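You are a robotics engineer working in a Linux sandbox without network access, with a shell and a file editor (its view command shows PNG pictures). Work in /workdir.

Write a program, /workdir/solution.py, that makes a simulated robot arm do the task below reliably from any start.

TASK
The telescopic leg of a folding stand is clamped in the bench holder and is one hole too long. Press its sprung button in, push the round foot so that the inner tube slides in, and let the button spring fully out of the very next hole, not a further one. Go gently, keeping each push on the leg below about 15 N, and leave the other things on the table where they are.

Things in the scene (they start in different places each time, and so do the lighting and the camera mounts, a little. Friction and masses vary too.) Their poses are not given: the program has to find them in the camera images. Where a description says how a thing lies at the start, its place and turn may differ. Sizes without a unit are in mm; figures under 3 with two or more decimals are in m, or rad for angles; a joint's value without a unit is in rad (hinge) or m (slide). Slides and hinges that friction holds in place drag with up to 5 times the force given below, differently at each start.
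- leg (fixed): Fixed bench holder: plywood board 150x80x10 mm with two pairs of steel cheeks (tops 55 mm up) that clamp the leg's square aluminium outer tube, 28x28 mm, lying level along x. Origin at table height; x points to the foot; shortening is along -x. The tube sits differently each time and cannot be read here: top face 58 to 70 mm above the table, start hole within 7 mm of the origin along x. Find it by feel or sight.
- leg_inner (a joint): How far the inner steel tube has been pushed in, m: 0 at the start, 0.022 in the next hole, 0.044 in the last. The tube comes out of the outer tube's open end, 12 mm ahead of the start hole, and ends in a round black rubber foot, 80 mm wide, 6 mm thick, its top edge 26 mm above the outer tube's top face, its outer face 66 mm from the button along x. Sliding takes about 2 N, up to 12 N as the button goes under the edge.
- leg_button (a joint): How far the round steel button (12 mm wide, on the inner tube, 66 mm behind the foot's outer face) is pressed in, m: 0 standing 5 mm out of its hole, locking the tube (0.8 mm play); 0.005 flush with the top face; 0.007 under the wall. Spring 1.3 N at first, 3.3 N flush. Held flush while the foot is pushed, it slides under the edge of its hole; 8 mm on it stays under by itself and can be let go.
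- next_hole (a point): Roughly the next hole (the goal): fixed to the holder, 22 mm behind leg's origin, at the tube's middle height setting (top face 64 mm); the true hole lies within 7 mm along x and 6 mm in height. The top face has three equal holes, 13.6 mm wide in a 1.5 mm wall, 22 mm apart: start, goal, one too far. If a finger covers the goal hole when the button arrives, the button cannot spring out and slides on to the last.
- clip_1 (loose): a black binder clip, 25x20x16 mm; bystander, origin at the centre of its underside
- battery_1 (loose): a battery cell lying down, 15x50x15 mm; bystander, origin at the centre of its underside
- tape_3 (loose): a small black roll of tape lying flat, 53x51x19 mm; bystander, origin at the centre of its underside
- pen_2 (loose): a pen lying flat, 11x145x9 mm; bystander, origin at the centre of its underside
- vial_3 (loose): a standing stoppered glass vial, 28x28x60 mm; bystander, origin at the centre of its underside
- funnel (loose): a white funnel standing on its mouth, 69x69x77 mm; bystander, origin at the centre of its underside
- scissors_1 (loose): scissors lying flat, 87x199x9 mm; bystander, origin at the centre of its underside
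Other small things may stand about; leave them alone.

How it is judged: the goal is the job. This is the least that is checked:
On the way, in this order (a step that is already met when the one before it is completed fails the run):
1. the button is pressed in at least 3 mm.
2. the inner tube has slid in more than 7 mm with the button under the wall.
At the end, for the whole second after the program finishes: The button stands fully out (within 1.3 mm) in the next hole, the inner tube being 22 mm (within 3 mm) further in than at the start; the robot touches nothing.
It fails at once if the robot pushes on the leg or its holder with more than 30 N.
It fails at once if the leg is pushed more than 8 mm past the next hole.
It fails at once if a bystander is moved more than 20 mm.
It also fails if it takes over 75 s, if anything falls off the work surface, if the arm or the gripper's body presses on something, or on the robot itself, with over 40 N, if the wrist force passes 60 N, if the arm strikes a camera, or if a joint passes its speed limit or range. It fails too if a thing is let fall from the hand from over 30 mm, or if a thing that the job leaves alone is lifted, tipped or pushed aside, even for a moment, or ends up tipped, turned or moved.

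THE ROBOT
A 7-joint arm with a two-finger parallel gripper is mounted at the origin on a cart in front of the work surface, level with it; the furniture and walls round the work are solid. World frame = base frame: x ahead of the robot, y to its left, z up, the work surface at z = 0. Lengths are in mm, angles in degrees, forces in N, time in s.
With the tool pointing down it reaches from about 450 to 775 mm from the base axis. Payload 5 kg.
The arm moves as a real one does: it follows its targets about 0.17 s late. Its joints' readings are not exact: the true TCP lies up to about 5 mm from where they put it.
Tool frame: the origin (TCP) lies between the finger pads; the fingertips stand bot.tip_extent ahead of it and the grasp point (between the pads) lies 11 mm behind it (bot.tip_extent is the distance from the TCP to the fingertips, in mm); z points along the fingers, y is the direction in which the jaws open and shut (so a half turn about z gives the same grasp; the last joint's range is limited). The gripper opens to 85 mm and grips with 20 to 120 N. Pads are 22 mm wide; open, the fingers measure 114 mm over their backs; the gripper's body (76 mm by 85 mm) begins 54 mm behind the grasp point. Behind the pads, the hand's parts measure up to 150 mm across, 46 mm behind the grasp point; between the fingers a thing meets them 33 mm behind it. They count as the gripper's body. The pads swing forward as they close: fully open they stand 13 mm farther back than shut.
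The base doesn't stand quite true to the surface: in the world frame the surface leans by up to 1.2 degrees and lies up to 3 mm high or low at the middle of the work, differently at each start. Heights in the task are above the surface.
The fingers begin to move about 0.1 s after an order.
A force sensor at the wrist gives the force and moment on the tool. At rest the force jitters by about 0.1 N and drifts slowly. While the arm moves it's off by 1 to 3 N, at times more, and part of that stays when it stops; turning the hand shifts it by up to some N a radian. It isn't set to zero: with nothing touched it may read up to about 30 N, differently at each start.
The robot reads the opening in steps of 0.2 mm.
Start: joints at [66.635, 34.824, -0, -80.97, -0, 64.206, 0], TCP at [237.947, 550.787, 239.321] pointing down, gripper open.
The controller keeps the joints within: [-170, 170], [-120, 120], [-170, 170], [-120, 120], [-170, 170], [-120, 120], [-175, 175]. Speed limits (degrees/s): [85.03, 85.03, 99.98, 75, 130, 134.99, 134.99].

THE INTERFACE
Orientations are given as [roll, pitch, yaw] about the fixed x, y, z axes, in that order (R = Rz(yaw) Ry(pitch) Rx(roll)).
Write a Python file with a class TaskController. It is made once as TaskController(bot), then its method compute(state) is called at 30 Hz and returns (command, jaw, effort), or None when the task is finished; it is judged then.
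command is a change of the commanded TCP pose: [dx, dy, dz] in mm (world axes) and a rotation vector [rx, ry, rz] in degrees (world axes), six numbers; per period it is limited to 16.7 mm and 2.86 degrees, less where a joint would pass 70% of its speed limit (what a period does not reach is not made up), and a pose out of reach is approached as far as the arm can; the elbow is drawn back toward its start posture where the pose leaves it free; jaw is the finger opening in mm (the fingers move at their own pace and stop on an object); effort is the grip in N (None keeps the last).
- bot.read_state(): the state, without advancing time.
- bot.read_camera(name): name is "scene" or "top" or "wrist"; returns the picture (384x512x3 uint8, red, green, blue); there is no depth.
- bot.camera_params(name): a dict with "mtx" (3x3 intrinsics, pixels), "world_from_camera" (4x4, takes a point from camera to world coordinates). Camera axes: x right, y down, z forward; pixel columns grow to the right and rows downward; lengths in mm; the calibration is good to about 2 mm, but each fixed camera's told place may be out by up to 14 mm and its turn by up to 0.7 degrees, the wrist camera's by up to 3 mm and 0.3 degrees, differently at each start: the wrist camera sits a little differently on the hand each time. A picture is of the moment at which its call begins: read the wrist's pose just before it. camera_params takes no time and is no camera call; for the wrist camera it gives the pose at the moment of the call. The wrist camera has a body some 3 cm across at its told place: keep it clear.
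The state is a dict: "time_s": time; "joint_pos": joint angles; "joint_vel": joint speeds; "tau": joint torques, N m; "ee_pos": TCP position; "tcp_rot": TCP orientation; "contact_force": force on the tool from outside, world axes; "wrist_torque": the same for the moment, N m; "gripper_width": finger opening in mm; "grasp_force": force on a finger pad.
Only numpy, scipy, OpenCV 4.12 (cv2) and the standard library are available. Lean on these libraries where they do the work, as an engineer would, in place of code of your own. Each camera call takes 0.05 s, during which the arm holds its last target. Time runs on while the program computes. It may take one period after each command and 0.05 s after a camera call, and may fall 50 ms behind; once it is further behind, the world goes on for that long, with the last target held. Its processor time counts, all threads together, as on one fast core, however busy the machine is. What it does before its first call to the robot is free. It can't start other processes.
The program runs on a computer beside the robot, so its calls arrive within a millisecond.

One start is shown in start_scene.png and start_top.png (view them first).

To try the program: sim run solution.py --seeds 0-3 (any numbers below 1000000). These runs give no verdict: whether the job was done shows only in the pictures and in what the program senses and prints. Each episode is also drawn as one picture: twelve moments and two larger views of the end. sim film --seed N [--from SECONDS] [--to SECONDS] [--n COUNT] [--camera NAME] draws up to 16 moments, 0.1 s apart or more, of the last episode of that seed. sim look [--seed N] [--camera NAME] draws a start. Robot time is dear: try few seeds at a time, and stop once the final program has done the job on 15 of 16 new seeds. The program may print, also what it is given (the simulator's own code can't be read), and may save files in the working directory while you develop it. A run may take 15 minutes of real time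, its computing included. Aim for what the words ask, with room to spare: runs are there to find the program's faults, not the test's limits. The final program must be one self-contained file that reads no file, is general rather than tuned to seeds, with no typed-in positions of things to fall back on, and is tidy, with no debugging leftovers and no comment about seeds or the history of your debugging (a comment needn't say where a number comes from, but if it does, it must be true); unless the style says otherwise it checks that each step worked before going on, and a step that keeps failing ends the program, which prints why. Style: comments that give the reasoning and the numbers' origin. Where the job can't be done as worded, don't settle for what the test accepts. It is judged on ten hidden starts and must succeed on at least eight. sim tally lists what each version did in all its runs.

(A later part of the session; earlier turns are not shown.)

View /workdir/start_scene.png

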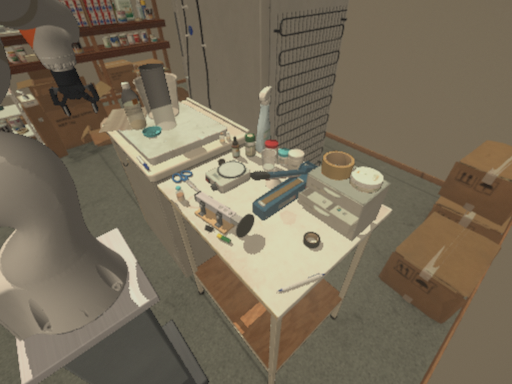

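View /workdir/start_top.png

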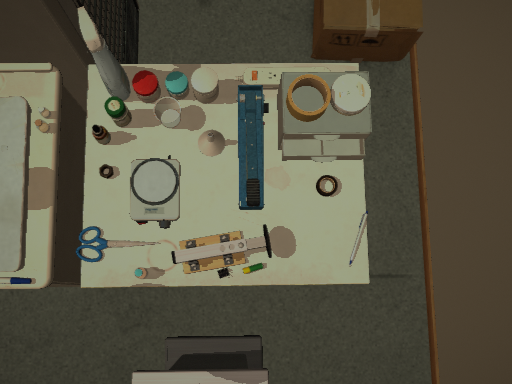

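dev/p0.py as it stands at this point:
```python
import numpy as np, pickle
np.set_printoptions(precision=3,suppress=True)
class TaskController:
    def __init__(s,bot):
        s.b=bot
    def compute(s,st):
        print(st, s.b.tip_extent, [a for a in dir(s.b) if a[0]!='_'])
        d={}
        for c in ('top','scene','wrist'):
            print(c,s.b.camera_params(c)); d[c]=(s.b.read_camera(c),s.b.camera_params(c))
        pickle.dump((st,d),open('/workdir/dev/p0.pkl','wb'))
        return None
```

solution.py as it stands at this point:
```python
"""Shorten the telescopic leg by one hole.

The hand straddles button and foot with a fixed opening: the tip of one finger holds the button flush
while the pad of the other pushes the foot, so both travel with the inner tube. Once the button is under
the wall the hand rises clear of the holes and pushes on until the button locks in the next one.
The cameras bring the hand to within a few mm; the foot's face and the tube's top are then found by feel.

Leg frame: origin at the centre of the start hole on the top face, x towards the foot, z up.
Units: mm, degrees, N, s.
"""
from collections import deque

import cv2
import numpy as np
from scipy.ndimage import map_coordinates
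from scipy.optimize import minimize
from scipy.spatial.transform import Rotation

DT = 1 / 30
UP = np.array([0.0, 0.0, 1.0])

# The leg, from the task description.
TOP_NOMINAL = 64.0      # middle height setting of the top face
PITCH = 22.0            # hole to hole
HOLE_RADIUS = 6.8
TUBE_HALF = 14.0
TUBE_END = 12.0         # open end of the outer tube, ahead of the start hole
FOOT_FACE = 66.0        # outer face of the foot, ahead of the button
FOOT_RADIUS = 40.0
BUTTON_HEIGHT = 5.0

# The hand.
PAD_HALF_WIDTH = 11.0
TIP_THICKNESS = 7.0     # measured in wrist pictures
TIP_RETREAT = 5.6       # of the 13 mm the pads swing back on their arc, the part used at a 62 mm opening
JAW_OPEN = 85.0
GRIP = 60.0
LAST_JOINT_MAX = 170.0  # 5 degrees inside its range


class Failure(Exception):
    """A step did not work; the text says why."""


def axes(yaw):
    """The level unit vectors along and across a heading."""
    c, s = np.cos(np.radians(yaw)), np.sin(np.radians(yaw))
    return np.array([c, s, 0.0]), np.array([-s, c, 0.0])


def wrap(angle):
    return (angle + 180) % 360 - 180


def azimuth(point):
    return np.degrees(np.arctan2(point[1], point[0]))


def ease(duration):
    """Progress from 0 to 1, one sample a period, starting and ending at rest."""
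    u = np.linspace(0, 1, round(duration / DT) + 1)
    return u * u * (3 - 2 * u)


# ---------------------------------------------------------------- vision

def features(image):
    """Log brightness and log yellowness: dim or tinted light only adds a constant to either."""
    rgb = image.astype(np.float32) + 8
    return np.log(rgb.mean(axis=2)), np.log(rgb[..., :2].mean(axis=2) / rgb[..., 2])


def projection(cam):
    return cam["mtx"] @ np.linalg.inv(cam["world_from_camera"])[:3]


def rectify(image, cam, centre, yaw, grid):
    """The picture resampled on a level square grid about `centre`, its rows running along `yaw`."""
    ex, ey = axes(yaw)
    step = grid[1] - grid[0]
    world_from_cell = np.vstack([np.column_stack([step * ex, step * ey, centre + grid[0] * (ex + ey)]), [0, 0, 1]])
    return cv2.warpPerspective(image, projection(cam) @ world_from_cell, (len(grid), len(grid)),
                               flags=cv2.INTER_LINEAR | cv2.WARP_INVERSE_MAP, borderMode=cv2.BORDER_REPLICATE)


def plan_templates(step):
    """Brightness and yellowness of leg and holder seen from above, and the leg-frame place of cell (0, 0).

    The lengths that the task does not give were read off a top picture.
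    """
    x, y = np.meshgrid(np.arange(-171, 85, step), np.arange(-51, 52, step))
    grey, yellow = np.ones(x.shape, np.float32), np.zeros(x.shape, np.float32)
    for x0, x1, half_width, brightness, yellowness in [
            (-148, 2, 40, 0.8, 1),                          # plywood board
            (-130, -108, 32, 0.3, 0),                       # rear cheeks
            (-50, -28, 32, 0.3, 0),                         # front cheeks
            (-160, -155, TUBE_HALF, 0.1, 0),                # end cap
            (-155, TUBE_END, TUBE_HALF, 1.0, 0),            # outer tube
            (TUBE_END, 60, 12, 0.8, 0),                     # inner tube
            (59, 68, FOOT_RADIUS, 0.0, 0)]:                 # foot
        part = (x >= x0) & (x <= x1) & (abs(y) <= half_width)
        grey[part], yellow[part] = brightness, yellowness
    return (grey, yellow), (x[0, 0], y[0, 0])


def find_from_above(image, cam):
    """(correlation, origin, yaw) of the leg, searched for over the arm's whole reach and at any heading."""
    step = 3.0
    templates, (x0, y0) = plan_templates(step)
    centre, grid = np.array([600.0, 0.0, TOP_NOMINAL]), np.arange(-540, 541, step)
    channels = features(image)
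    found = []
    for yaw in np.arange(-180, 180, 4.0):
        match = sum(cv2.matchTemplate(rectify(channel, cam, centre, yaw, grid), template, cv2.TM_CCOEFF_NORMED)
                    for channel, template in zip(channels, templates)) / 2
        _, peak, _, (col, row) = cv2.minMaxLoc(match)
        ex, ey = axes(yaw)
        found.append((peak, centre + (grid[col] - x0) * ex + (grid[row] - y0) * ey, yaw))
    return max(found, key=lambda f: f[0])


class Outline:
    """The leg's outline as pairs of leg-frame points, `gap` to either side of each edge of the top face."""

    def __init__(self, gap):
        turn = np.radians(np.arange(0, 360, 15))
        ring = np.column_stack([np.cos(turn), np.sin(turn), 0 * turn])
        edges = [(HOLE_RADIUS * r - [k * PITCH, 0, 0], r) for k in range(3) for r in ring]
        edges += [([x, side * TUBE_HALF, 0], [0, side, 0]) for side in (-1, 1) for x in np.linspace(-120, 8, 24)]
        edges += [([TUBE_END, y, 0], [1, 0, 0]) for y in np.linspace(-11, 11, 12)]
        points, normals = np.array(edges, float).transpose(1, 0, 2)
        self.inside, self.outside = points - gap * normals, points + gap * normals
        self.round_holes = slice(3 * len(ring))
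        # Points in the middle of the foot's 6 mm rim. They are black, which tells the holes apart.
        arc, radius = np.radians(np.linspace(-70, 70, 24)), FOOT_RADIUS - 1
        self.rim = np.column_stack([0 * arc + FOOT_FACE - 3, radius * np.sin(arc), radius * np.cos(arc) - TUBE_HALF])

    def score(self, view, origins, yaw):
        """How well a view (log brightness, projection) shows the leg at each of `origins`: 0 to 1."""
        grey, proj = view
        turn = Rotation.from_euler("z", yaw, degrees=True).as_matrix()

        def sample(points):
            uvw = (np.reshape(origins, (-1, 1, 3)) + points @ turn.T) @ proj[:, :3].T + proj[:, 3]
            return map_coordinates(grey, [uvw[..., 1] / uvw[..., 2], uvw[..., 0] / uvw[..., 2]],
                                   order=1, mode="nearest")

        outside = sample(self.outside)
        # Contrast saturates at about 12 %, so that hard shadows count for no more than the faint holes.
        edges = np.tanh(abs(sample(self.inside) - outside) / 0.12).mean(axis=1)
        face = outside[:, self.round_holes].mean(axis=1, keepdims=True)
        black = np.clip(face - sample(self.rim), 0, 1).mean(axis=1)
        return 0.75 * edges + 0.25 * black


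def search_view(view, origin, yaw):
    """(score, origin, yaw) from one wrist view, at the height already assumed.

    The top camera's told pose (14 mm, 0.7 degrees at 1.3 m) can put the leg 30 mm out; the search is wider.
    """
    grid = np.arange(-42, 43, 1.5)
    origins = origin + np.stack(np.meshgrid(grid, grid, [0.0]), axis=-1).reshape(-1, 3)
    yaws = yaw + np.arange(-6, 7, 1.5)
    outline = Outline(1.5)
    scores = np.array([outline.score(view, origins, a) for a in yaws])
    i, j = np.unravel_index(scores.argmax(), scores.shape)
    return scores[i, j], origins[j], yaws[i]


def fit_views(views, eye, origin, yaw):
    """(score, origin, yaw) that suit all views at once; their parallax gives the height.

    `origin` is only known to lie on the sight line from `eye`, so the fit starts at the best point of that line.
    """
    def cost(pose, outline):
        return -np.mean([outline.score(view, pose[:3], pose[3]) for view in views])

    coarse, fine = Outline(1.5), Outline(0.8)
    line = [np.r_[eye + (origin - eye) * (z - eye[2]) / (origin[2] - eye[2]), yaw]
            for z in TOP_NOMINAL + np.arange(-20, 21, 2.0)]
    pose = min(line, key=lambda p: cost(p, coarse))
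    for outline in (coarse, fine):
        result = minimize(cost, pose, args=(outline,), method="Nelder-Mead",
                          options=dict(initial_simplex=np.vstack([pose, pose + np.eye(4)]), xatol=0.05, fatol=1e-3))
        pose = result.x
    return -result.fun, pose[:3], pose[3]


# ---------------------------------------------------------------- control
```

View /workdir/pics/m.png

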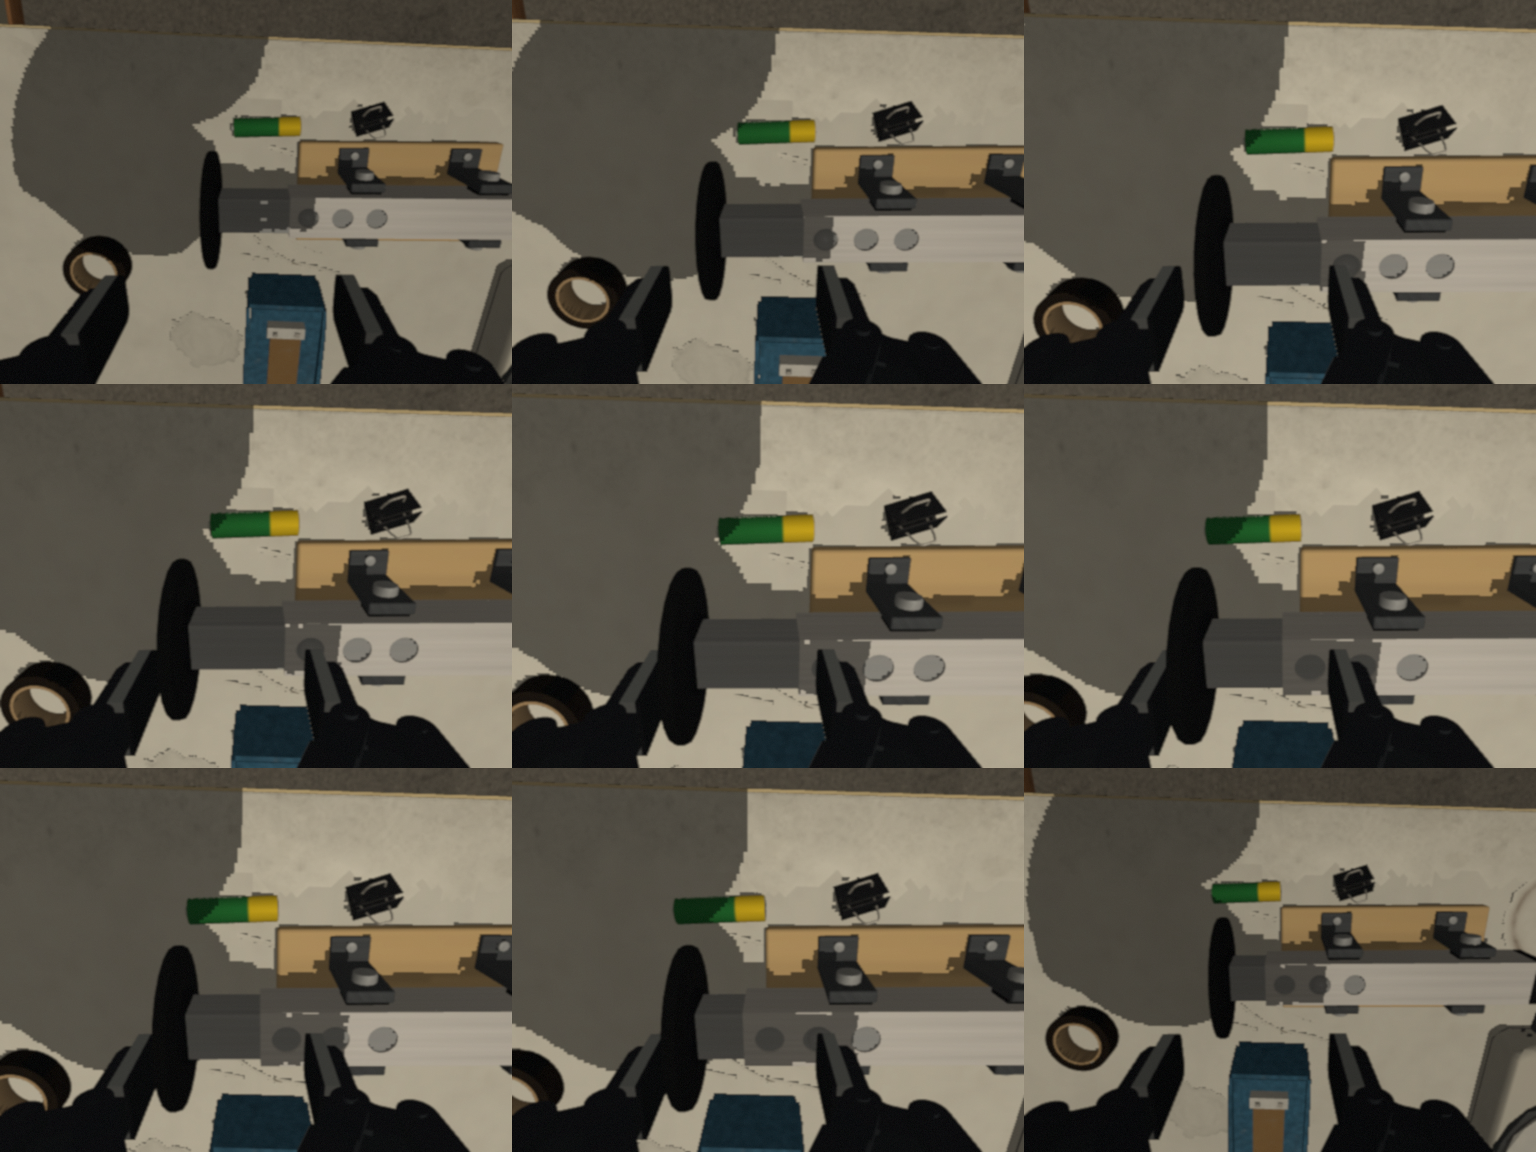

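```bash
cd /workdir; python3 - <<'E'
s=open('solution.py').read()
s=s.replace('''LAST_JOINT_MAX = 170.0  # 5 degrees inside its range
''','''LAST_JOINT_MAX = 169.0  # its range is 175, and the push turns it by up to 3 more

# Heights of the fingertips above the top face, and clearances. The wrist camera is good to about 4 mm.
HOVER_HEIGHT = 45.0     # clears the foot, whose top edge is 26 mm up
STRADDLE_HEIGHT = 14.0  # midway between the button's top and the foot's top edge
PUSH_HEIGHT = 10.0      # leaves the button 5 mm of room over its full height
STANDOFF = 8.0          # between pad and foot on the way down
SURVEY_Z = 260.0        # TCP height of the first wrist view, above the table's clutter

# Forces.
PAD_TOUCH = 0.25        # the pad reading is quiet, and shows about half of the button's 1.3 N preload
WRIST_TOUCH = 2.5       # a touch that misses the pads; the wrist reading wanders by about 0.6 N at a crawl
HOLD_FLUSH = 4.5        # the spring's 3.3 N and a margin; any more only adds friction on the top face
HOLD_UNDER = 2.0        # enough to stay on the face once the hole's edge has taken the button over
LOCK_RISE = 3.0         # rise over the sliding force that shows the tube is locked
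PUSH_LIMIT = 15.0
BUMP = 8.0              # unexpected contact in a free move, where the wrist reading is off by up to 3 N

# The arm gives about 30 N/mm vertically (measured) and lags 0.17 s: this gain keeps gain * stiffness * lag near 0.5.
FORCE_GAIN = 0.1        # mm/s per N
SLIDE_SPEED = 2.0       # mm/s; the button has time to rise as it comes under the hole
UNDER_TRAVEL = 11.0     # the button stays under from 8 mm on, and the next hole is still far off
LOCK_TRAVEL = PITCH + 0.8  # the button stops at the far side of its play
ATTEMPTS = 3
''')
s=s.replace("from collections import deque\n\n","")
s+='''
class TaskController:
    """Runs the job as a generator that yields one pose change a period."""

    def __init__(self, bot):
        self.bot = bot
        self.state = bot.read_state()
        self.jaw = JAW_OPEN
        self.yaw = self.state["tcp_rot"][2]     # of the hand, not wrapped, so that it tells the last joint's turn
        self.force_zero = np.zeros(3)
        self.origin = self.leg_yaw = None       # the leg frame, as last seen
        self.foot_start = None                  # TCP position when the pad first met the foot
        self.flush_z = None                     # TCP height with a fingertip on the top face
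        self.steps = self.run()

    def compute(self, state):
        self.state = state
        command = next(self.steps, None)
        return None if command is None else (command, self.jaw, GRIP)

    @property
    def pos(self):
        return np.asarray(self.state["ee_pos"])

    @property
    def force(self):
        return self.state["contact_force"] - self.force_zero

    @property
    def outward(self):
        """Along the leg, towards the foot."""
        return axes(self.leg_yaw)[0]

    @property
    def travel(self):
        """How far the hand has carried the foot in."""
        return (self.foot_start - self.pos) @ self.outward

    # ---- motions

    @staticmethod
    def step(shift=(0, 0, 0), turn=0.0):
        return np.r_[shift, 0, 0, turn]

    def settle(self, duration=0.5):
        for _ in range(round(duration / DT)):
            yield self.step()

    def tare(self):
        """Zero the wrist force; the hand must be at rest and touch nothing."""
        readings = []
        for command in self.settle(0.3):
            yield command
            readings.append(self.state["contact_force"])
        self.force_zero = np.mean(readings, axis=0)

    def move_by(self, shift, duration, turn=0.0, guarded=False):
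        for share in np.diff(ease(duration)):
            if guarded and np.linalg.norm(self.force) > BUMP:
                raise Failure("the hand met something on a path that should be free")
            yield self.step(shift * share, turn * share)
        self.yaw += turn
        yield from self.settle()

    def swing_to(self, target, turn):
        """The long first move: an arc round the base, raised in the middle to pass well over the furniture."""
        start, u = self.pos, ease(5.0)
        radius = np.interp(u, [0, 1], [np.hypot(*start[:2]), np.hypot(*target[:2])])
        angle = np.radians(np.interp(u, [0, 1], [azimuth(start), azimuth(target)]))
        height = np.interp(u, [0, 1], [start[2], target[2]]) + 50 * np.sin(np.pi * u)
        path = np.column_stack([radius * np.cos(angle), radius * np.sin(angle), height])
        for shift, share in zip(np.diff(path, axis=0), np.diff(u)):
            yield self.step(shift, turn * share)
        self.yaw += turn
        yield from self.settle()

    def feel(self, direction, reach):
        """Crawl until a finger touches; returns the TCP position at the touch, or None if nothing is in reach."""
        speed = 3.0     # the arm runs on for 0.5 mm, which the tube's play or the button's spring takes up
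        yield from self.tare()
        for _ in range(round(reach / speed / DT)):
            yield self.step(direction * speed * DT)
            if self.state["grasp_force"] > PAD_TOUCH or -self.force @ direction > WRIST_TOUCH:
                return self.pos.copy()
        return None

    def hold_down(self, target_force):
        """This period's vertical shift towards pressing with `target_force`."""
        return UP * DT * np.clip(FORCE_GAIN * (self.force[2] - target_force), -0.5, 0.5)

    def let_go(self, height):
        """Come off the foot and the top face together, so that neither finger drags, and rise by `height`."""
        yield from self.move_by(2 * self.outward + UP, 0.4)
        yield from self.move_by((height - 1) * UP, 0.6)

    def turn_for(self, target):
        """The turn that lines the jaws up with the leg, as far as the last joint allows with the TCP at `target`.

        Of the two ways round, the one with the wrist camera (on the tool's +x side) towards the base is used:
        it hangs over the table's edge there, away from the tall things on the table.
        """
        bearing = azimuth(target)
        wanted = max((wrap(self.leg_yaw + side - bearing) for side in (-90, 90)), key=abs)
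        present = self.yaw - azimuth(self.pos)
        if abs(present) > 90:   # already turned round: stay on this side of the joint's range
            wanted = present + wrap(wanted - present)
        return bearing + np.clip(wanted, -LAST_JOINT_MAX, LAST_JOINT_MAX) - self.yaw

    # ---- the job

    def run(self):
        try:
            yield from self.go_to_leg()
            yield from self.retry(self.measure_leg)
            yield from self.straddle()
            yield from self.retry(self.slide_under_wall)
            yield from self.retry(self.push_into_hole)
            print("Done: the button stands out of the next hole.")
        except Failure as reason:
            print(f"Stopped: {reason}.")
        if self.origin is not None:
            yield from self.let_go(5)
            yield from self.move_by(HOVER_HEIGHT * UP, 1.2)

    @staticmethod
    def retry(action):
        """Run a step that returns None when it worked, or else what was wrong."""
        for _ in range(ATTEMPTS):
            fault = yield from action()
            if fault is None:
                return
            print(f"Attempt failed: {fault}.")
        raise Failure(f"{ATTEMPTS} attempts failed, the last because {fault}")

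    def go_to_leg(self):
        match, origin, yaw = find_from_above(self.bot.read_camera("top"), self.bot.camera_params("top"))
        if match < 0.45:    # the leg gives about 0.7
            raise Failure(f"the top camera does not show the leg (best match {match:.2f})")
        self.origin, self.leg_yaw = origin, yaw
        target = np.r_[(origin + 30 * self.outward)[:2], SURVEY_Z]
        yield from self.swing_to(target, self.turn_for(target))

    def wrist_view(self):
        cam = self.bot.camera_params("wrist")
        view = features(self.bot.read_camera("wrist"))[0], projection(cam)
        return view, cam["world_from_camera"][:3, 3]

    def measure_leg(self):
        """Fix the leg frame from three wrist views: the present one, and two low ones 55 mm apart."""
        view, eye = self.wrist_view()
        score, origin, yaw = search_view(view, self.origin, self.leg_yaw)
        if score < 0.55:    # the leg gives 0.8 or more
            yield from self.move_by(-20 * self.outward, 0.8)    # moves the hand's shadow for the next attempt
            return f"the wrist camera does not show the leg (score {score:.2f})"
        self.origin, self.leg_yaw = origin, yaw
        views = [view]
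        for along, height in [(-10, 100), (45, 80)]:
            target = origin + along * self.outward + height * UP
            yield from self.move_by(target - self.pos, 1.4, self.turn_for(target))
            views.append(self.wrist_view()[0])
        score, origin, yaw = fit_views(views, eye, origin, yaw)
        # The height setting (6 mm), the table's offset and lean (7 mm) and the arm's own error (5 mm) add up.
        if score < 0.55 or abs(origin[2] - TOP_NOMINAL) > 18:
            return f"the wrist views disagree (score {score:.2f}, top face at {origin[2]:.0f} mm)"
        self.origin, self.leg_yaw = origin, yaw
        print(f"Start hole at {origin.round(1)}, leg heading {yaw:.1f} (score {score:.2f}).")
        return None

    def straddle(self):
        """Lower one finger outside the foot and feel for its face: the other is then right over the button."""
        turn = self.turn_for(self.origin + FOOT_FACE / 2 * self.outward)
        across = axes(self.yaw + turn)[1]
        across *= np.sign(across @ self.outward)
        # If the last joint leaves the hand a little askew, it is the pad's edge that meets the foot.
        skew = np.arccos(min(1.0, across @ self.outward))
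        self.jaw = (FOOT_FACE + PAD_HALF_WIDTH * np.sin(skew)) / np.cos(skew) - TIP_THICKNESS / 2
        tip_ahead = self.bot.tip_extent - TIP_RETREAT
        target = (self.origin + (self.jaw + TIP_THICKNESS) / 2 * across + STANDOFF * self.outward
                  + (HOVER_HEIGHT + tip_ahead) * UP)
        yield from self.move_by(target - self.pos, 1.2, turn)
        if abs(self.state["gripper_width"] - self.jaw) > 1.5 or np.linalg.norm(target - self.pos) > 1.5:
            raise Failure("the hand did not reach its place over the leg")
        yield from self.tare()
        yield from self.move_by((STRADDLE_HEIGHT - HOVER_HEIGHT) * UP, 1.8, guarded=True)
        self.foot_start = yield from self.feel(-self.outward, 2 * STANDOFF)
        if self.foot_start is None:
            raise Failure("the foot is not where the camera put it")
        # Undo the run-on and leave a 1 mm gap, so that the pad does not rub on the foot on the way down.
        yield from self.move_by(1.5 * self.outward, 0.4)

    def press_button(self):
        """Press until the fingertip lies on the top face; returns how far the button went in."""
        top = yield from self.feel(-UP, STRADDLE_HEIGHT + 3)
        if top is None:
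            raise Failure("the button is not where the camera put it")
        # Briskly through most of the spring's stroke, then slowly enough to land softly on the face.
        for speed, distance in [(3.0, BUTTON_HEIGHT - 1.3), (0.6, 2.0)]:
            for _ in range(round(distance / speed / DT)):
                if self.force[2] > HOLD_FLUSH:
                    break
                yield self.step(-UP * speed * DT)
        for _ in range(round(0.5 / DT)):
            yield self.step(self.hold_down(HOLD_FLUSH))
        return top[2] - self.pos[2]

    def slide_under_wall(self):
        """Hold the button flush and push the foot until the button stays under the wall by itself."""
        depth = yield from self.press_button()
        fault = None
        if abs(depth - BUTTON_HEIGHT) > 1.3:
            fault = f"the button went in {depth:.1f} mm instead of {BUTTON_HEIGHT:.0f}"
        deadline = self.state["time_s"] + 2 * UNDER_TRAVEL / SLIDE_SPEED
        while fault is None and self.travel < UNDER_TRAVEL:
            if np.linalg.norm(self.force) > PUSH_LIMIT or self.state["time_s"] > deadline:
                fault = f"the tube jammed {self.travel:.1f} mm in"
                break
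            # The hole's edge starts to cam the domed button down after about 3 mm; the push peaks near 6 mm.
            hold = np.interp(self.travel, [3.5, 5.0], [HOLD_FLUSH, HOLD_UNDER])
            yield self.step(-self.outward * SLIDE_SPEED * DT + self.hold_down(hold))
        self.flush_z = self.pos[2]
        yield from self.let_go(PUSH_HEIGHT)
        if fault is not None:
            # The rising button draws the tube back into the start hole, unless the hand is in the way.
            yield from self.move_by((self.travel + 1) * self.outward, 0.6)
        return fault

    def push_into_hole(self):
        """With the holes uncovered, push until the tube locks; then feel that the button stands fully out."""
        yield from self.tare()
        sliding = 0.0
        while self.travel < LOCK_TRAVEL + 2:    # 2 mm covers the fingers' give and keeps within the goal's 3 mm
            push = self.force @ self.outward
            if self.travel < PITCH - 1:
                sliding = max(sliding, push)
            if push > min(sliding + LOCK_RISE, PUSH_LIMIT):
                break
            yield self.step(-self.outward * SLIDE_SPEED * DT)
        stop = self.travel
        # Take the side load off the button, so that nothing hinders its spring.
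        yield from self.move_by(2.5 * self.outward, 0.4)
        if not PITCH - 1 < stop < LOCK_TRAVEL + 2:
            return f"the tube did not lock in the next hole (stopped {stop:.1f} mm in)"
        top = yield from self.feel(-UP, PUSH_HEIGHT - 2)
        height = 0.0 if top is None else top[2] - self.flush_z
        yield from self.settle(0.3)
        yield from self.move_by((self.flush_z + PUSH_HEIGHT - self.pos[2]) * UP, 0.5)
        print(f"Tube stopped {stop:.1f} mm in, button {height:.1f} mm out.")
        if height < BUTTON_HEIGHT - 0.8:
            return "the button is not fully out"
        return None
'''
open('solution.py','w').write(s)
E
cat > dev/logtail.py <<'E'

import pickle as _pk, time as _t
_Base=TaskController
class TaskController(_Base):
    def __init__(s,bot):
        s.L=[]; s.shots=[]; _Base.__init__(s,bot)
    def wrist_view(s):
        r=_Base.wrist_view(s); s.shots.append(r); return r
    def compute(s,st):
        r=_Base.compute(s,st)
        s.L.append(np.r_[st['time_s'],s.travel if s.foot_start is not None else np.nan,st['ee_pos'],s.force,st['grasp_force'],st['joint_pos']])
        if r is None:
            L=np.array(s.L); m=~np.isnan(L[:,1]); F=L[m,5:8]
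            k=np.linalg.norm(F,axis=1).argmax() if m.any() else 0
            if m.any(): print('maxF %.1f at travel %.1f t %.1f; maxFz %.1f'%(np.linalg.norm(F[k]),L[m][k,1],L[m][k,0],F[:,2].max()))
            print('q7max %.1f q4min %.1f jaw %.1f'%(abs(L[:,15]).max(),L[:,12].min(),s.jaw))
            _pk.dump((L,s.shots,s.origin,s.leg_yaw,s.bot.read_camera('wrist')),open('/workdir/dev/log_%d.pkl'%int(_t.time()*10),'wb'))
        return r
E
cat solution.py dev/logtail.py > dev/run2.py; sim run dev/run2.py --seeds 1-3
```

```text
seed 1: ran (51.68 s, 1.07 s of it while the program computed)
  peaks (forces smoothed over 0.04 s; joint_speed as a share of its limit): {'wrist_N': 12.68, 'joint_speed': 0.31}
  printed:
    Start hole at [ 427.9 -204.3   71.9], leg heading -89.9 (score 0.80).
    Tube stopped 23.2 mm in, button 4.9 mm out.
    Done: the button stands out of the next hole.
    maxF 12.4 at travel 4.1 t 29.6; maxFz 6.1
    q7max 153.4 q4min -108.7 jaw 62.5
seed 2: ran (50.75 s, 1.03 s of it while the program computed)
  peaks (forces smoothed over 0.04 s; joint_speed as a share of its limit): {'wrist_N': 12.55, 'joint_speed': 0.34}
  printed:
    Start hole at [ 425.  -150.7   61.4], leg heading -101.1 (score 0.84).
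    Tube stopped 23.2 mm in, button 5.3 mm out.
    Done: the button stands out of the next hole.
    maxF 13.0 at travel 4.3 t 28.8; maxFz 6.0
    q7max 167.3 q4min -113.0 jaw 62.5
seed 3: ran (51.78 s, 1.09 s of it while the program computed)
  peaks (forces smoothed over 0.04 s; joint_speed as a share of its limit): {'wrist_N': 10.93, 'joint_speed': 0.34}
  printed:
    Start hole at [432.3 -82.7  66.6], leg heading -88.3 (score 0.83).
    Tube stopped 23.2 mm in, button 5.1 mm out.
    Done: the button stands out of the next hole.
    maxF 11.1 at travel 4.5 t 30.0; maxFz 6.3
    q7max 165.1 q4min -114.7 jaw 62.5
seed 1 drawn, picture: /workdir/pics/film_6_1.png
seed 2 drawn, picture: /workdir/pics/film_6_2.png
seed 3 drawn, picture: /workdir/pics/film_6_3.png
3 run
```

View /workdir/pics/film_6_2.png

```bash
cd /workdir; cat > dev/show2.py <<'E'
import pickle,glob,numpy as np,sys,cv2
np.set_printoptions(precision=2,suppress=True,linewidth=200,threshold=100000)
for f in sorted(glob.glob('dev/log_*'))[-3:]:
    L,shots,b,yaw,im=pickle.load(open(f,'rb'))
    c,s=np.cos(np.radians(yaw)),np.sin(np.radians(yaw));R=np.array([[c,-s,0],[s,c,0],[0,0,1]])
    L[:,2:5]=(L[:,2:5]-b)@R;L[:,5:8]=L[:,5:8]@R
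    m=(L[:,0]>25)&(L[:,0]<36)
    print(f,b);print(L[m][::7][:,[0,1,2,4,5,6,7,8]])
E
python3 dev/show2.py
```

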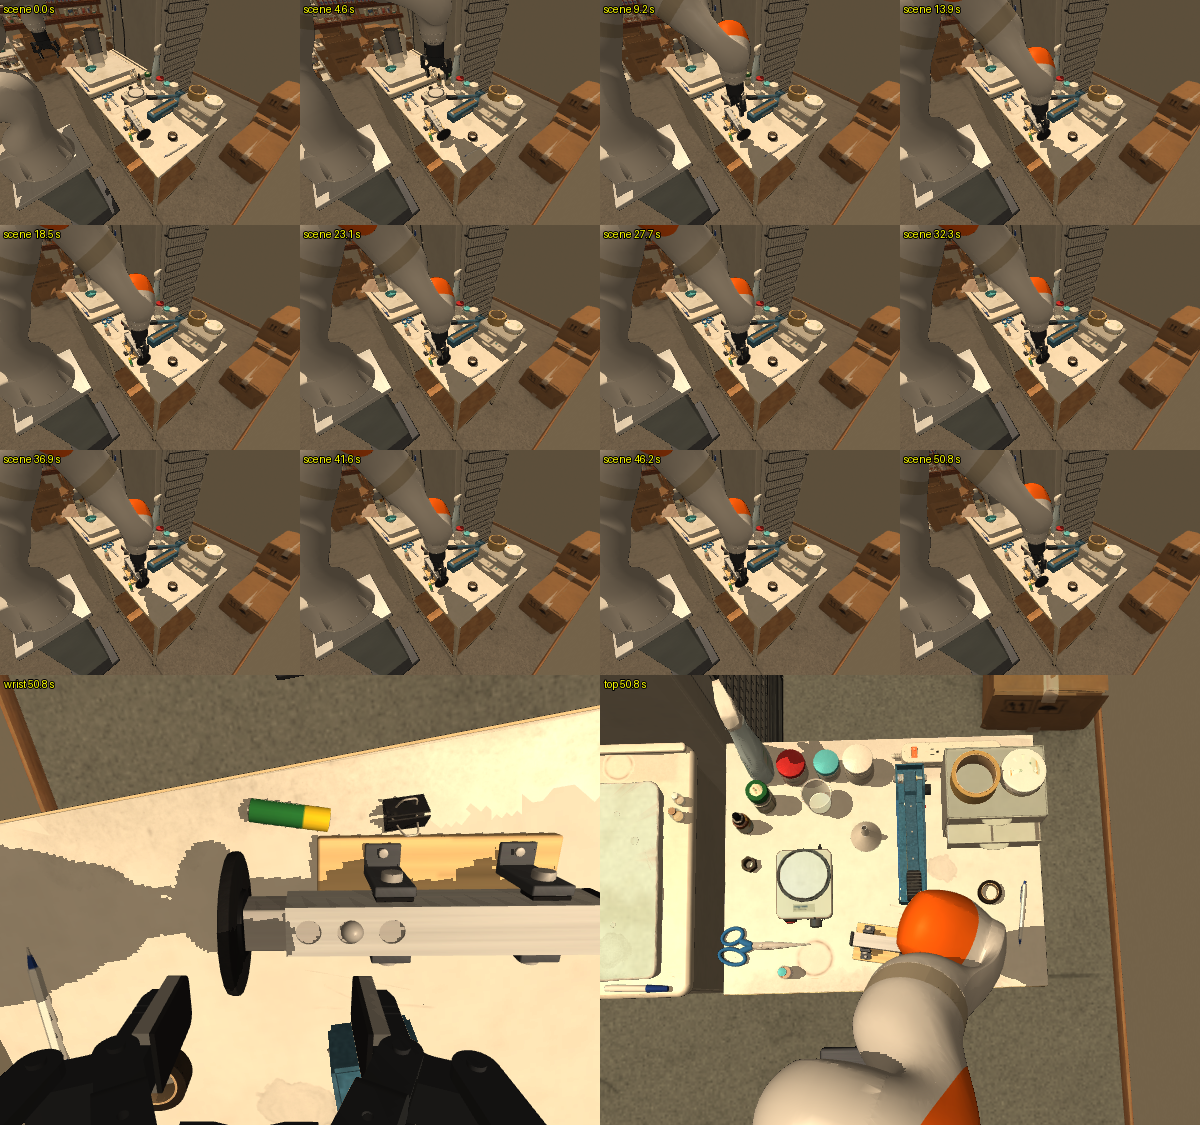

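```text
dev/log_17992194923.pkl [ 425.04 -150.66   61.43]
[[25.03 -1.   37.57  1.22  0.29 -0.5   3.63  1.59]
 [25.27 -0.98 37.55  1.11 -0.33 -0.59  5.54  2.62]
 [25.5  -1.   37.57  1.1   0.26 -0.95  5.96  2.76]
 [25.73 -1.   37.56  1.12  0.31 -0.84  5.27  2.44]
 [25.97 -0.81 37.38  1.14  2.66 -0.81  4.6   2.17]
 [26.2  -0.5  37.07  1.15  4.38 -0.65  4.33  2.04]
 [26.43 -0.07 36.64  1.16  5.71 -0.56  4.37  2.69]
 [26.67  0.33 36.24  1.16  6.23 -0.65  4.52  2.85]
 [26.9   0.78 35.79  1.16  6.48 -0.92  4.77  2.96]
 [27.13  1.25 35.32  1.16  6.44 -1.05  4.82  3.02]
 [27.37  1.71 34.86  1.17  6.27 -1.46  4.94  3.05]
 [27.6   2.17 34.39  1.18  6.77 -1.25  4.87  3.06]
 [27.83  2.63 33.94  1.19  6.69 -1.37  4.87  3.1 ]
 [28.07  3.07 33.5   1.2   7.26 -1.29  4.96  3.29]
 [28.3   3.46 33.11  1.21  8.41 -1.45  4.69  4.  ]
 [28.53  3.85 32.72  1.21  9.52 -1.29  4.29  4.67]
 [28.77  4.22 32.35  1.22 11.55 -1.44  4.29  5.52]
 [29.    4.68 31.89  1.24 11.18 -1.32  4.05  5.59]
 [29.23  5.21 31.36  1.26 10.59 -1.38  3.88  5.2 ]
 [29.47  5.76 30.81  1.27  9.02 -1.16  2.79  4.46]
 [29.7   6.26 30.31  1.28  8.08 -1.47  2.42  4.05]
 [29.93  6.76 29.8   1.29  8.43 -1.76  2.16  4.05]
 [30.17  7.24 29.32  1.3   7.71 -1.76  2.58  3.88]
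 [30.4   7.72 28.85  1.3   7.84 -1.62  2.27  3.91]
 [30.63  8.19 28.38  1.3   7.49 -1.99  2.39  3.69]
 [30.87  8.65 27.91  1.32  7.37 -1.83  2.35  3.65]
 [31.1   9.13 27.44  1.32  7.68 -1.81  2.31  3.81]
 [31.33  9.6  26.97  1.33  7.51 -1.66  2.42  3.68]
 [31.57 10.06 26.5   1.33  7.22 -1.97  2.18  3.61]
 [31.8  10.53 26.04  1.33  7.58 -1.93  2.45  3.83]
 [32.03 11.01 25.56  1.34  7.05 -2.38  2.34  3.7 ]
 [32.27 11.05 25.51  1.47  3.46 -1.42 -2.18  1.73]
 [32.5  10.13 26.44  2.12  0.31 -0.4   0.04  0.  ]
 [32.73  9.78 26.79  2.29  0.22 -0.28 -0.03  0.  ]
 [32.97  9.74 26.82  2.31  0.15 -0.27 -0.05  0.  ]
 [33.2   9.77 26.8   3.52  0.29  0.08 -0.59  0.  ]
 [33.43  9.75 26.82  7.75 -0.11  0.19 -0.03  0.  ]
 [33.67  9.74 26.83 10.8   0.02 -0.16  0.17  0.  ]
 [33.9   9.74 26.83 11.27  0.16 -0.02  0.12  0.  ]
 [34.13  9.74 26.83 11.31  0.17  0.13 -0.02  0.  ]
 [34.37  9.74 26.83 11.31 -0.07  0.   -0.01  0.  ]
 [34.6   9.98 26.58 11.31 -0.05 -0.11 -0.07  0.  ]
 [34.83 10.42 26.15 11.31  0.04 -0.14 -0.19  0.  ]
 [35.07 10.89 25.68 11.31  0.13 -0.22 -0.29  0.  ]
 [35.3  11.17 25.4  11.33  4.03 -0.49  0.09  2.02]
 [35.53 11.5  25.07 11.34  5.22 -0.74  0.24  2.67]
 [35.77 11.96 24.6  11.34  5.25 -0.41  0.18  2.66]]
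dev/log_17992194946.pkl [432.26 -82.69  66.58]
[[25.02 -1.03 36.17  0.83 -0.64 -0.37  3.07  1.45]
 [25.26 -1.02 36.17  0.69 -0.49 -0.38  3.    1.48]
 [25.49 -1.02 36.17  0.55 -0.54 -0.42  3.14  1.5 ]
 [25.73 -1.04 36.18  0.41 -0.57 -0.54  3.16  1.53]
 [25.96 -1.03 36.17  0.28 -0.41 -0.49  3.12  1.58]
 [26.19 -1.03 36.17  0.14 -0.63 -0.61  4.18  2.06]
 [26.43 -1.03 36.17  0.08 -0.64 -0.99  6.23  3.12]
 [26.66 -1.04 36.18  0.09 -0.35 -0.99  5.77  2.82]
 [26.89 -0.98 36.12  0.11  0.5  -0.75  4.93  2.43]
 [27.12 -0.72 35.86  0.13  2.99 -0.9   4.26  2.1 ]
 [27.36 -0.3  35.44  0.13  3.24 -0.91  4.1   2.1 ]
 [27.59  0.16 34.98  0.12  3.51 -0.91  3.93  2.22]
 [27.82  0.6  34.54  0.12  3.89 -1.1   4.43  2.35]
 [28.06  1.05 34.09  0.12  4.07 -1.24  4.68  2.43]
 [28.29  1.52 33.62  0.12  4.15 -1.36  4.99  2.49]
 [28.52  2.   33.15  0.13  3.92 -1.21  4.83  2.51]
 [28.76  2.44 32.7   0.14  4.38 -1.17  4.89  2.49]
 [28.99  2.9  32.24  0.15  4.37 -0.83  4.91  2.51]
 [29.23  3.33 31.81  0.17  5.01 -0.89  4.78  2.95]
 [29.46  3.72 31.42  0.18  6.38 -1.05  4.85  3.81]
 [29.69  4.07 31.07  0.19  8.62 -0.96  4.03  4.71]
 [29.93  4.46 30.68  0.22  9.94 -0.84  4.6   5.56]
 [30.16  4.95 30.19  0.24  9.48 -1.13  4.13  5.23]
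 [30.39  5.46 29.69  0.27  8.68 -0.86  2.82  4.59]
 [30.62  5.98 29.17  0.28  7.92 -0.78  2.46  4.23]
 [30.86  6.46 28.68  0.28  7.38 -0.84  2.35  4.04]
 [31.09  6.95 28.19  0.28  7.17 -0.82  2.21  3.95]
 [31.32  7.43 27.71  0.28  7.19 -0.82  2.16  3.84]
 [31.56  7.91 27.24  0.29  7.08 -1.01  2.01  3.92]
 [31.79  8.38 26.77  0.29  6.9  -1.16  2.07  3.71]
 [32.02  8.84 26.3   0.29  6.86 -1.07  2.22  3.71]
 [32.26  9.32 25.83  0.29  6.87 -1.01  2.04  3.73]
 [32.49  9.77 25.37  0.3   7.   -1.25  2.    3.65]
 [32.73 10.24 24.91  0.3   7.21 -1.35  2.34  3.84]
 [32.96 10.72 24.43  0.3   6.9  -1.29  2.3   3.66]
 [33.19 11.17 23.97  0.3   6.94 -1.59  1.94  3.75]
 [33.42 10.98 24.16  0.58  0.1  -0.3  -0.09  0.  ]
 [33.66  9.97 25.18  1.14 -0.36 -0.27 -0.25  0.  ]
 [33.89  9.79 25.35  1.23 -0.28 -0.51 -0.29  0.  ]
 [34.12  9.78 25.36  1.28 -0.05 -0.39 -0.24  0.  ]
 [34.36  9.78 25.36  3.45 -0.16 -0.14 -0.21  0.  ]
 [34.59  9.77 25.38  7.9  -0.25 -0.29 -0.22  0.  ]
 [34.83  9.77 25.37  9.99 -0.41 -0.14 -0.13  0.  ]
 [35.06  9.77 25.37 10.22 -0.23 -0.23 -0.18  0.  ]
 [35.29  9.78 25.36 10.24 -0.23 -0.26 -0.2   0.  ]
 [35.52  9.81 25.33 10.24  0.02 -0.01 -0.11  0.  ]
 [35.76 10.14 25.01 10.24  0.17  0.12  0.11  0.  ]
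 [35.99 10.59 24.55 10.24  0.05  0.08  0.25  0.  ]]
dev/log_17992194979.pkl [ 427.87 -204.26   71.91]
[[25.03 -1.   34.07  2.58 -0.54 -0.71  2.95  1.45]
 [25.27 -1.   34.07  2.44 -0.52 -0.68  3.13  1.48]
 [25.5  -1.01 34.07  2.3  -0.52 -0.8   3.01  1.5 ]
 [25.73 -1.01 34.07  2.16 -0.53 -0.64  3.09  1.54]
 [25.97 -1.01 34.08  2.06 -0.9  -1.04  5.58  2.72]
 [26.2  -1.02 34.08  2.04 -0.88 -1.15  6.    2.98]
 [26.43 -1.   34.07  2.06 -0.7  -1.11  5.4   2.67]
 [26.67 -0.86 33.92  2.09  1.05 -0.98  4.58  2.24]
 [26.9  -0.59 33.66  2.11  3.01 -1.04  4.2   1.95]
 [27.13 -0.14 33.2   2.11  3.69 -0.42  3.8   2.13]
 [27.37  0.12 32.94  2.13  6.14 -0.9   3.61  3.23]
 [27.6   0.58 32.49  2.11  6.3  -0.97  4.01  3.38]
 [27.83  1.03 32.04  2.11  6.37 -1.13  4.52  3.48]
 [28.07  1.49 31.58  2.1   6.45 -1.12  4.54  3.52]
 [28.3   1.95 31.11  2.1   6.51 -1.06  4.41  3.52]
 [28.53  2.42 30.65  2.1   6.67 -1.17  4.74  3.54]
 [28.77  2.86 30.21  2.1   7.18 -1.25  4.43  3.69]
 [29.    3.25 29.81  2.1   8.18 -1.29  4.08  4.36]
 [29.23  3.61 29.45  2.1   9.75 -1.59  3.57  5.18]
 [29.47  3.96 29.1   2.1  10.94 -1.8   3.48  5.78]
 [29.7   4.42 28.65  2.1  10.91 -1.6   3.54  5.77]
 [29.93  4.95 28.11  2.09 10.6  -1.8   3.54  5.53]
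 [30.17  5.48 27.59  2.11  9.4  -1.85  3.02  4.95]
 [30.4   6.   27.06  2.11  8.27 -1.51  2.5   4.55]
 [30.63  6.51 26.55  2.11  8.01 -1.31  2.34  4.28]
 [30.87  7.01 26.05  2.11  7.75 -1.57  2.23  4.12]
 [31.1   7.49 25.57  2.11  7.79 -1.34  2.06  4.17]
 [31.33  7.98 25.09  2.11  7.59 -1.69  1.99  4.03]
 [31.57  8.45 24.62  2.11  7.65 -1.73  2.12  3.99]
 [31.8   8.92 24.14  2.12  7.56 -1.99  2.11  3.99]
 [32.03  9.39 23.67  2.11  7.56 -2.03  2.13  3.99]
 [32.27  9.86 23.21  2.12  7.63 -2.18  2.25  4.01]
 [32.5  10.33 22.73  2.11  7.55 -2.17  2.18  4.03]
 [32.73 10.8  22.27  2.12  7.79 -2.27  2.27  4.03]
 [32.97 11.25 21.82  2.12  7.1  -2.22  2.03  3.74]
 [33.2  10.94 22.12  2.46 -0.27 -0.15  0.17  0.  ]
 [33.43 10.07 22.99  2.95 -0.3  -0.26  0.1   0.  ]
 [33.67  9.95 23.11  3.01 -0.3  -0.25 -0.07  0.  ]
 [33.9   9.94 23.13  3.14 -0.23 -0.28 -0.08  0.  ]
 [34.13  9.95 23.12  5.81 -0.16 -0.06 -0.38  0.  ]
 [34.37  9.93 23.13 10.21  0.12 -0.21  0.3   0.  ]
 [34.6   9.93 23.14 11.84 -0.3  -0.11  0.04  0.  ]
 [34.83  9.93 23.13 12.   -0.22 -0.15 -0.06  0.  ]
 [35.07  9.94 23.13 12.02 -0.28 -0.02  0.02  0.  ]
 [35.3  10.02 23.05 12.01 -0.05  0.03 -0.08  0.  ]
 [35.53 10.36 22.7  12.02  0.17  0.08 -0.05  0.  ]
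 [35.77 10.82 22.25 12.02 -0.06 -0.13  0.15  0.  ]]
```

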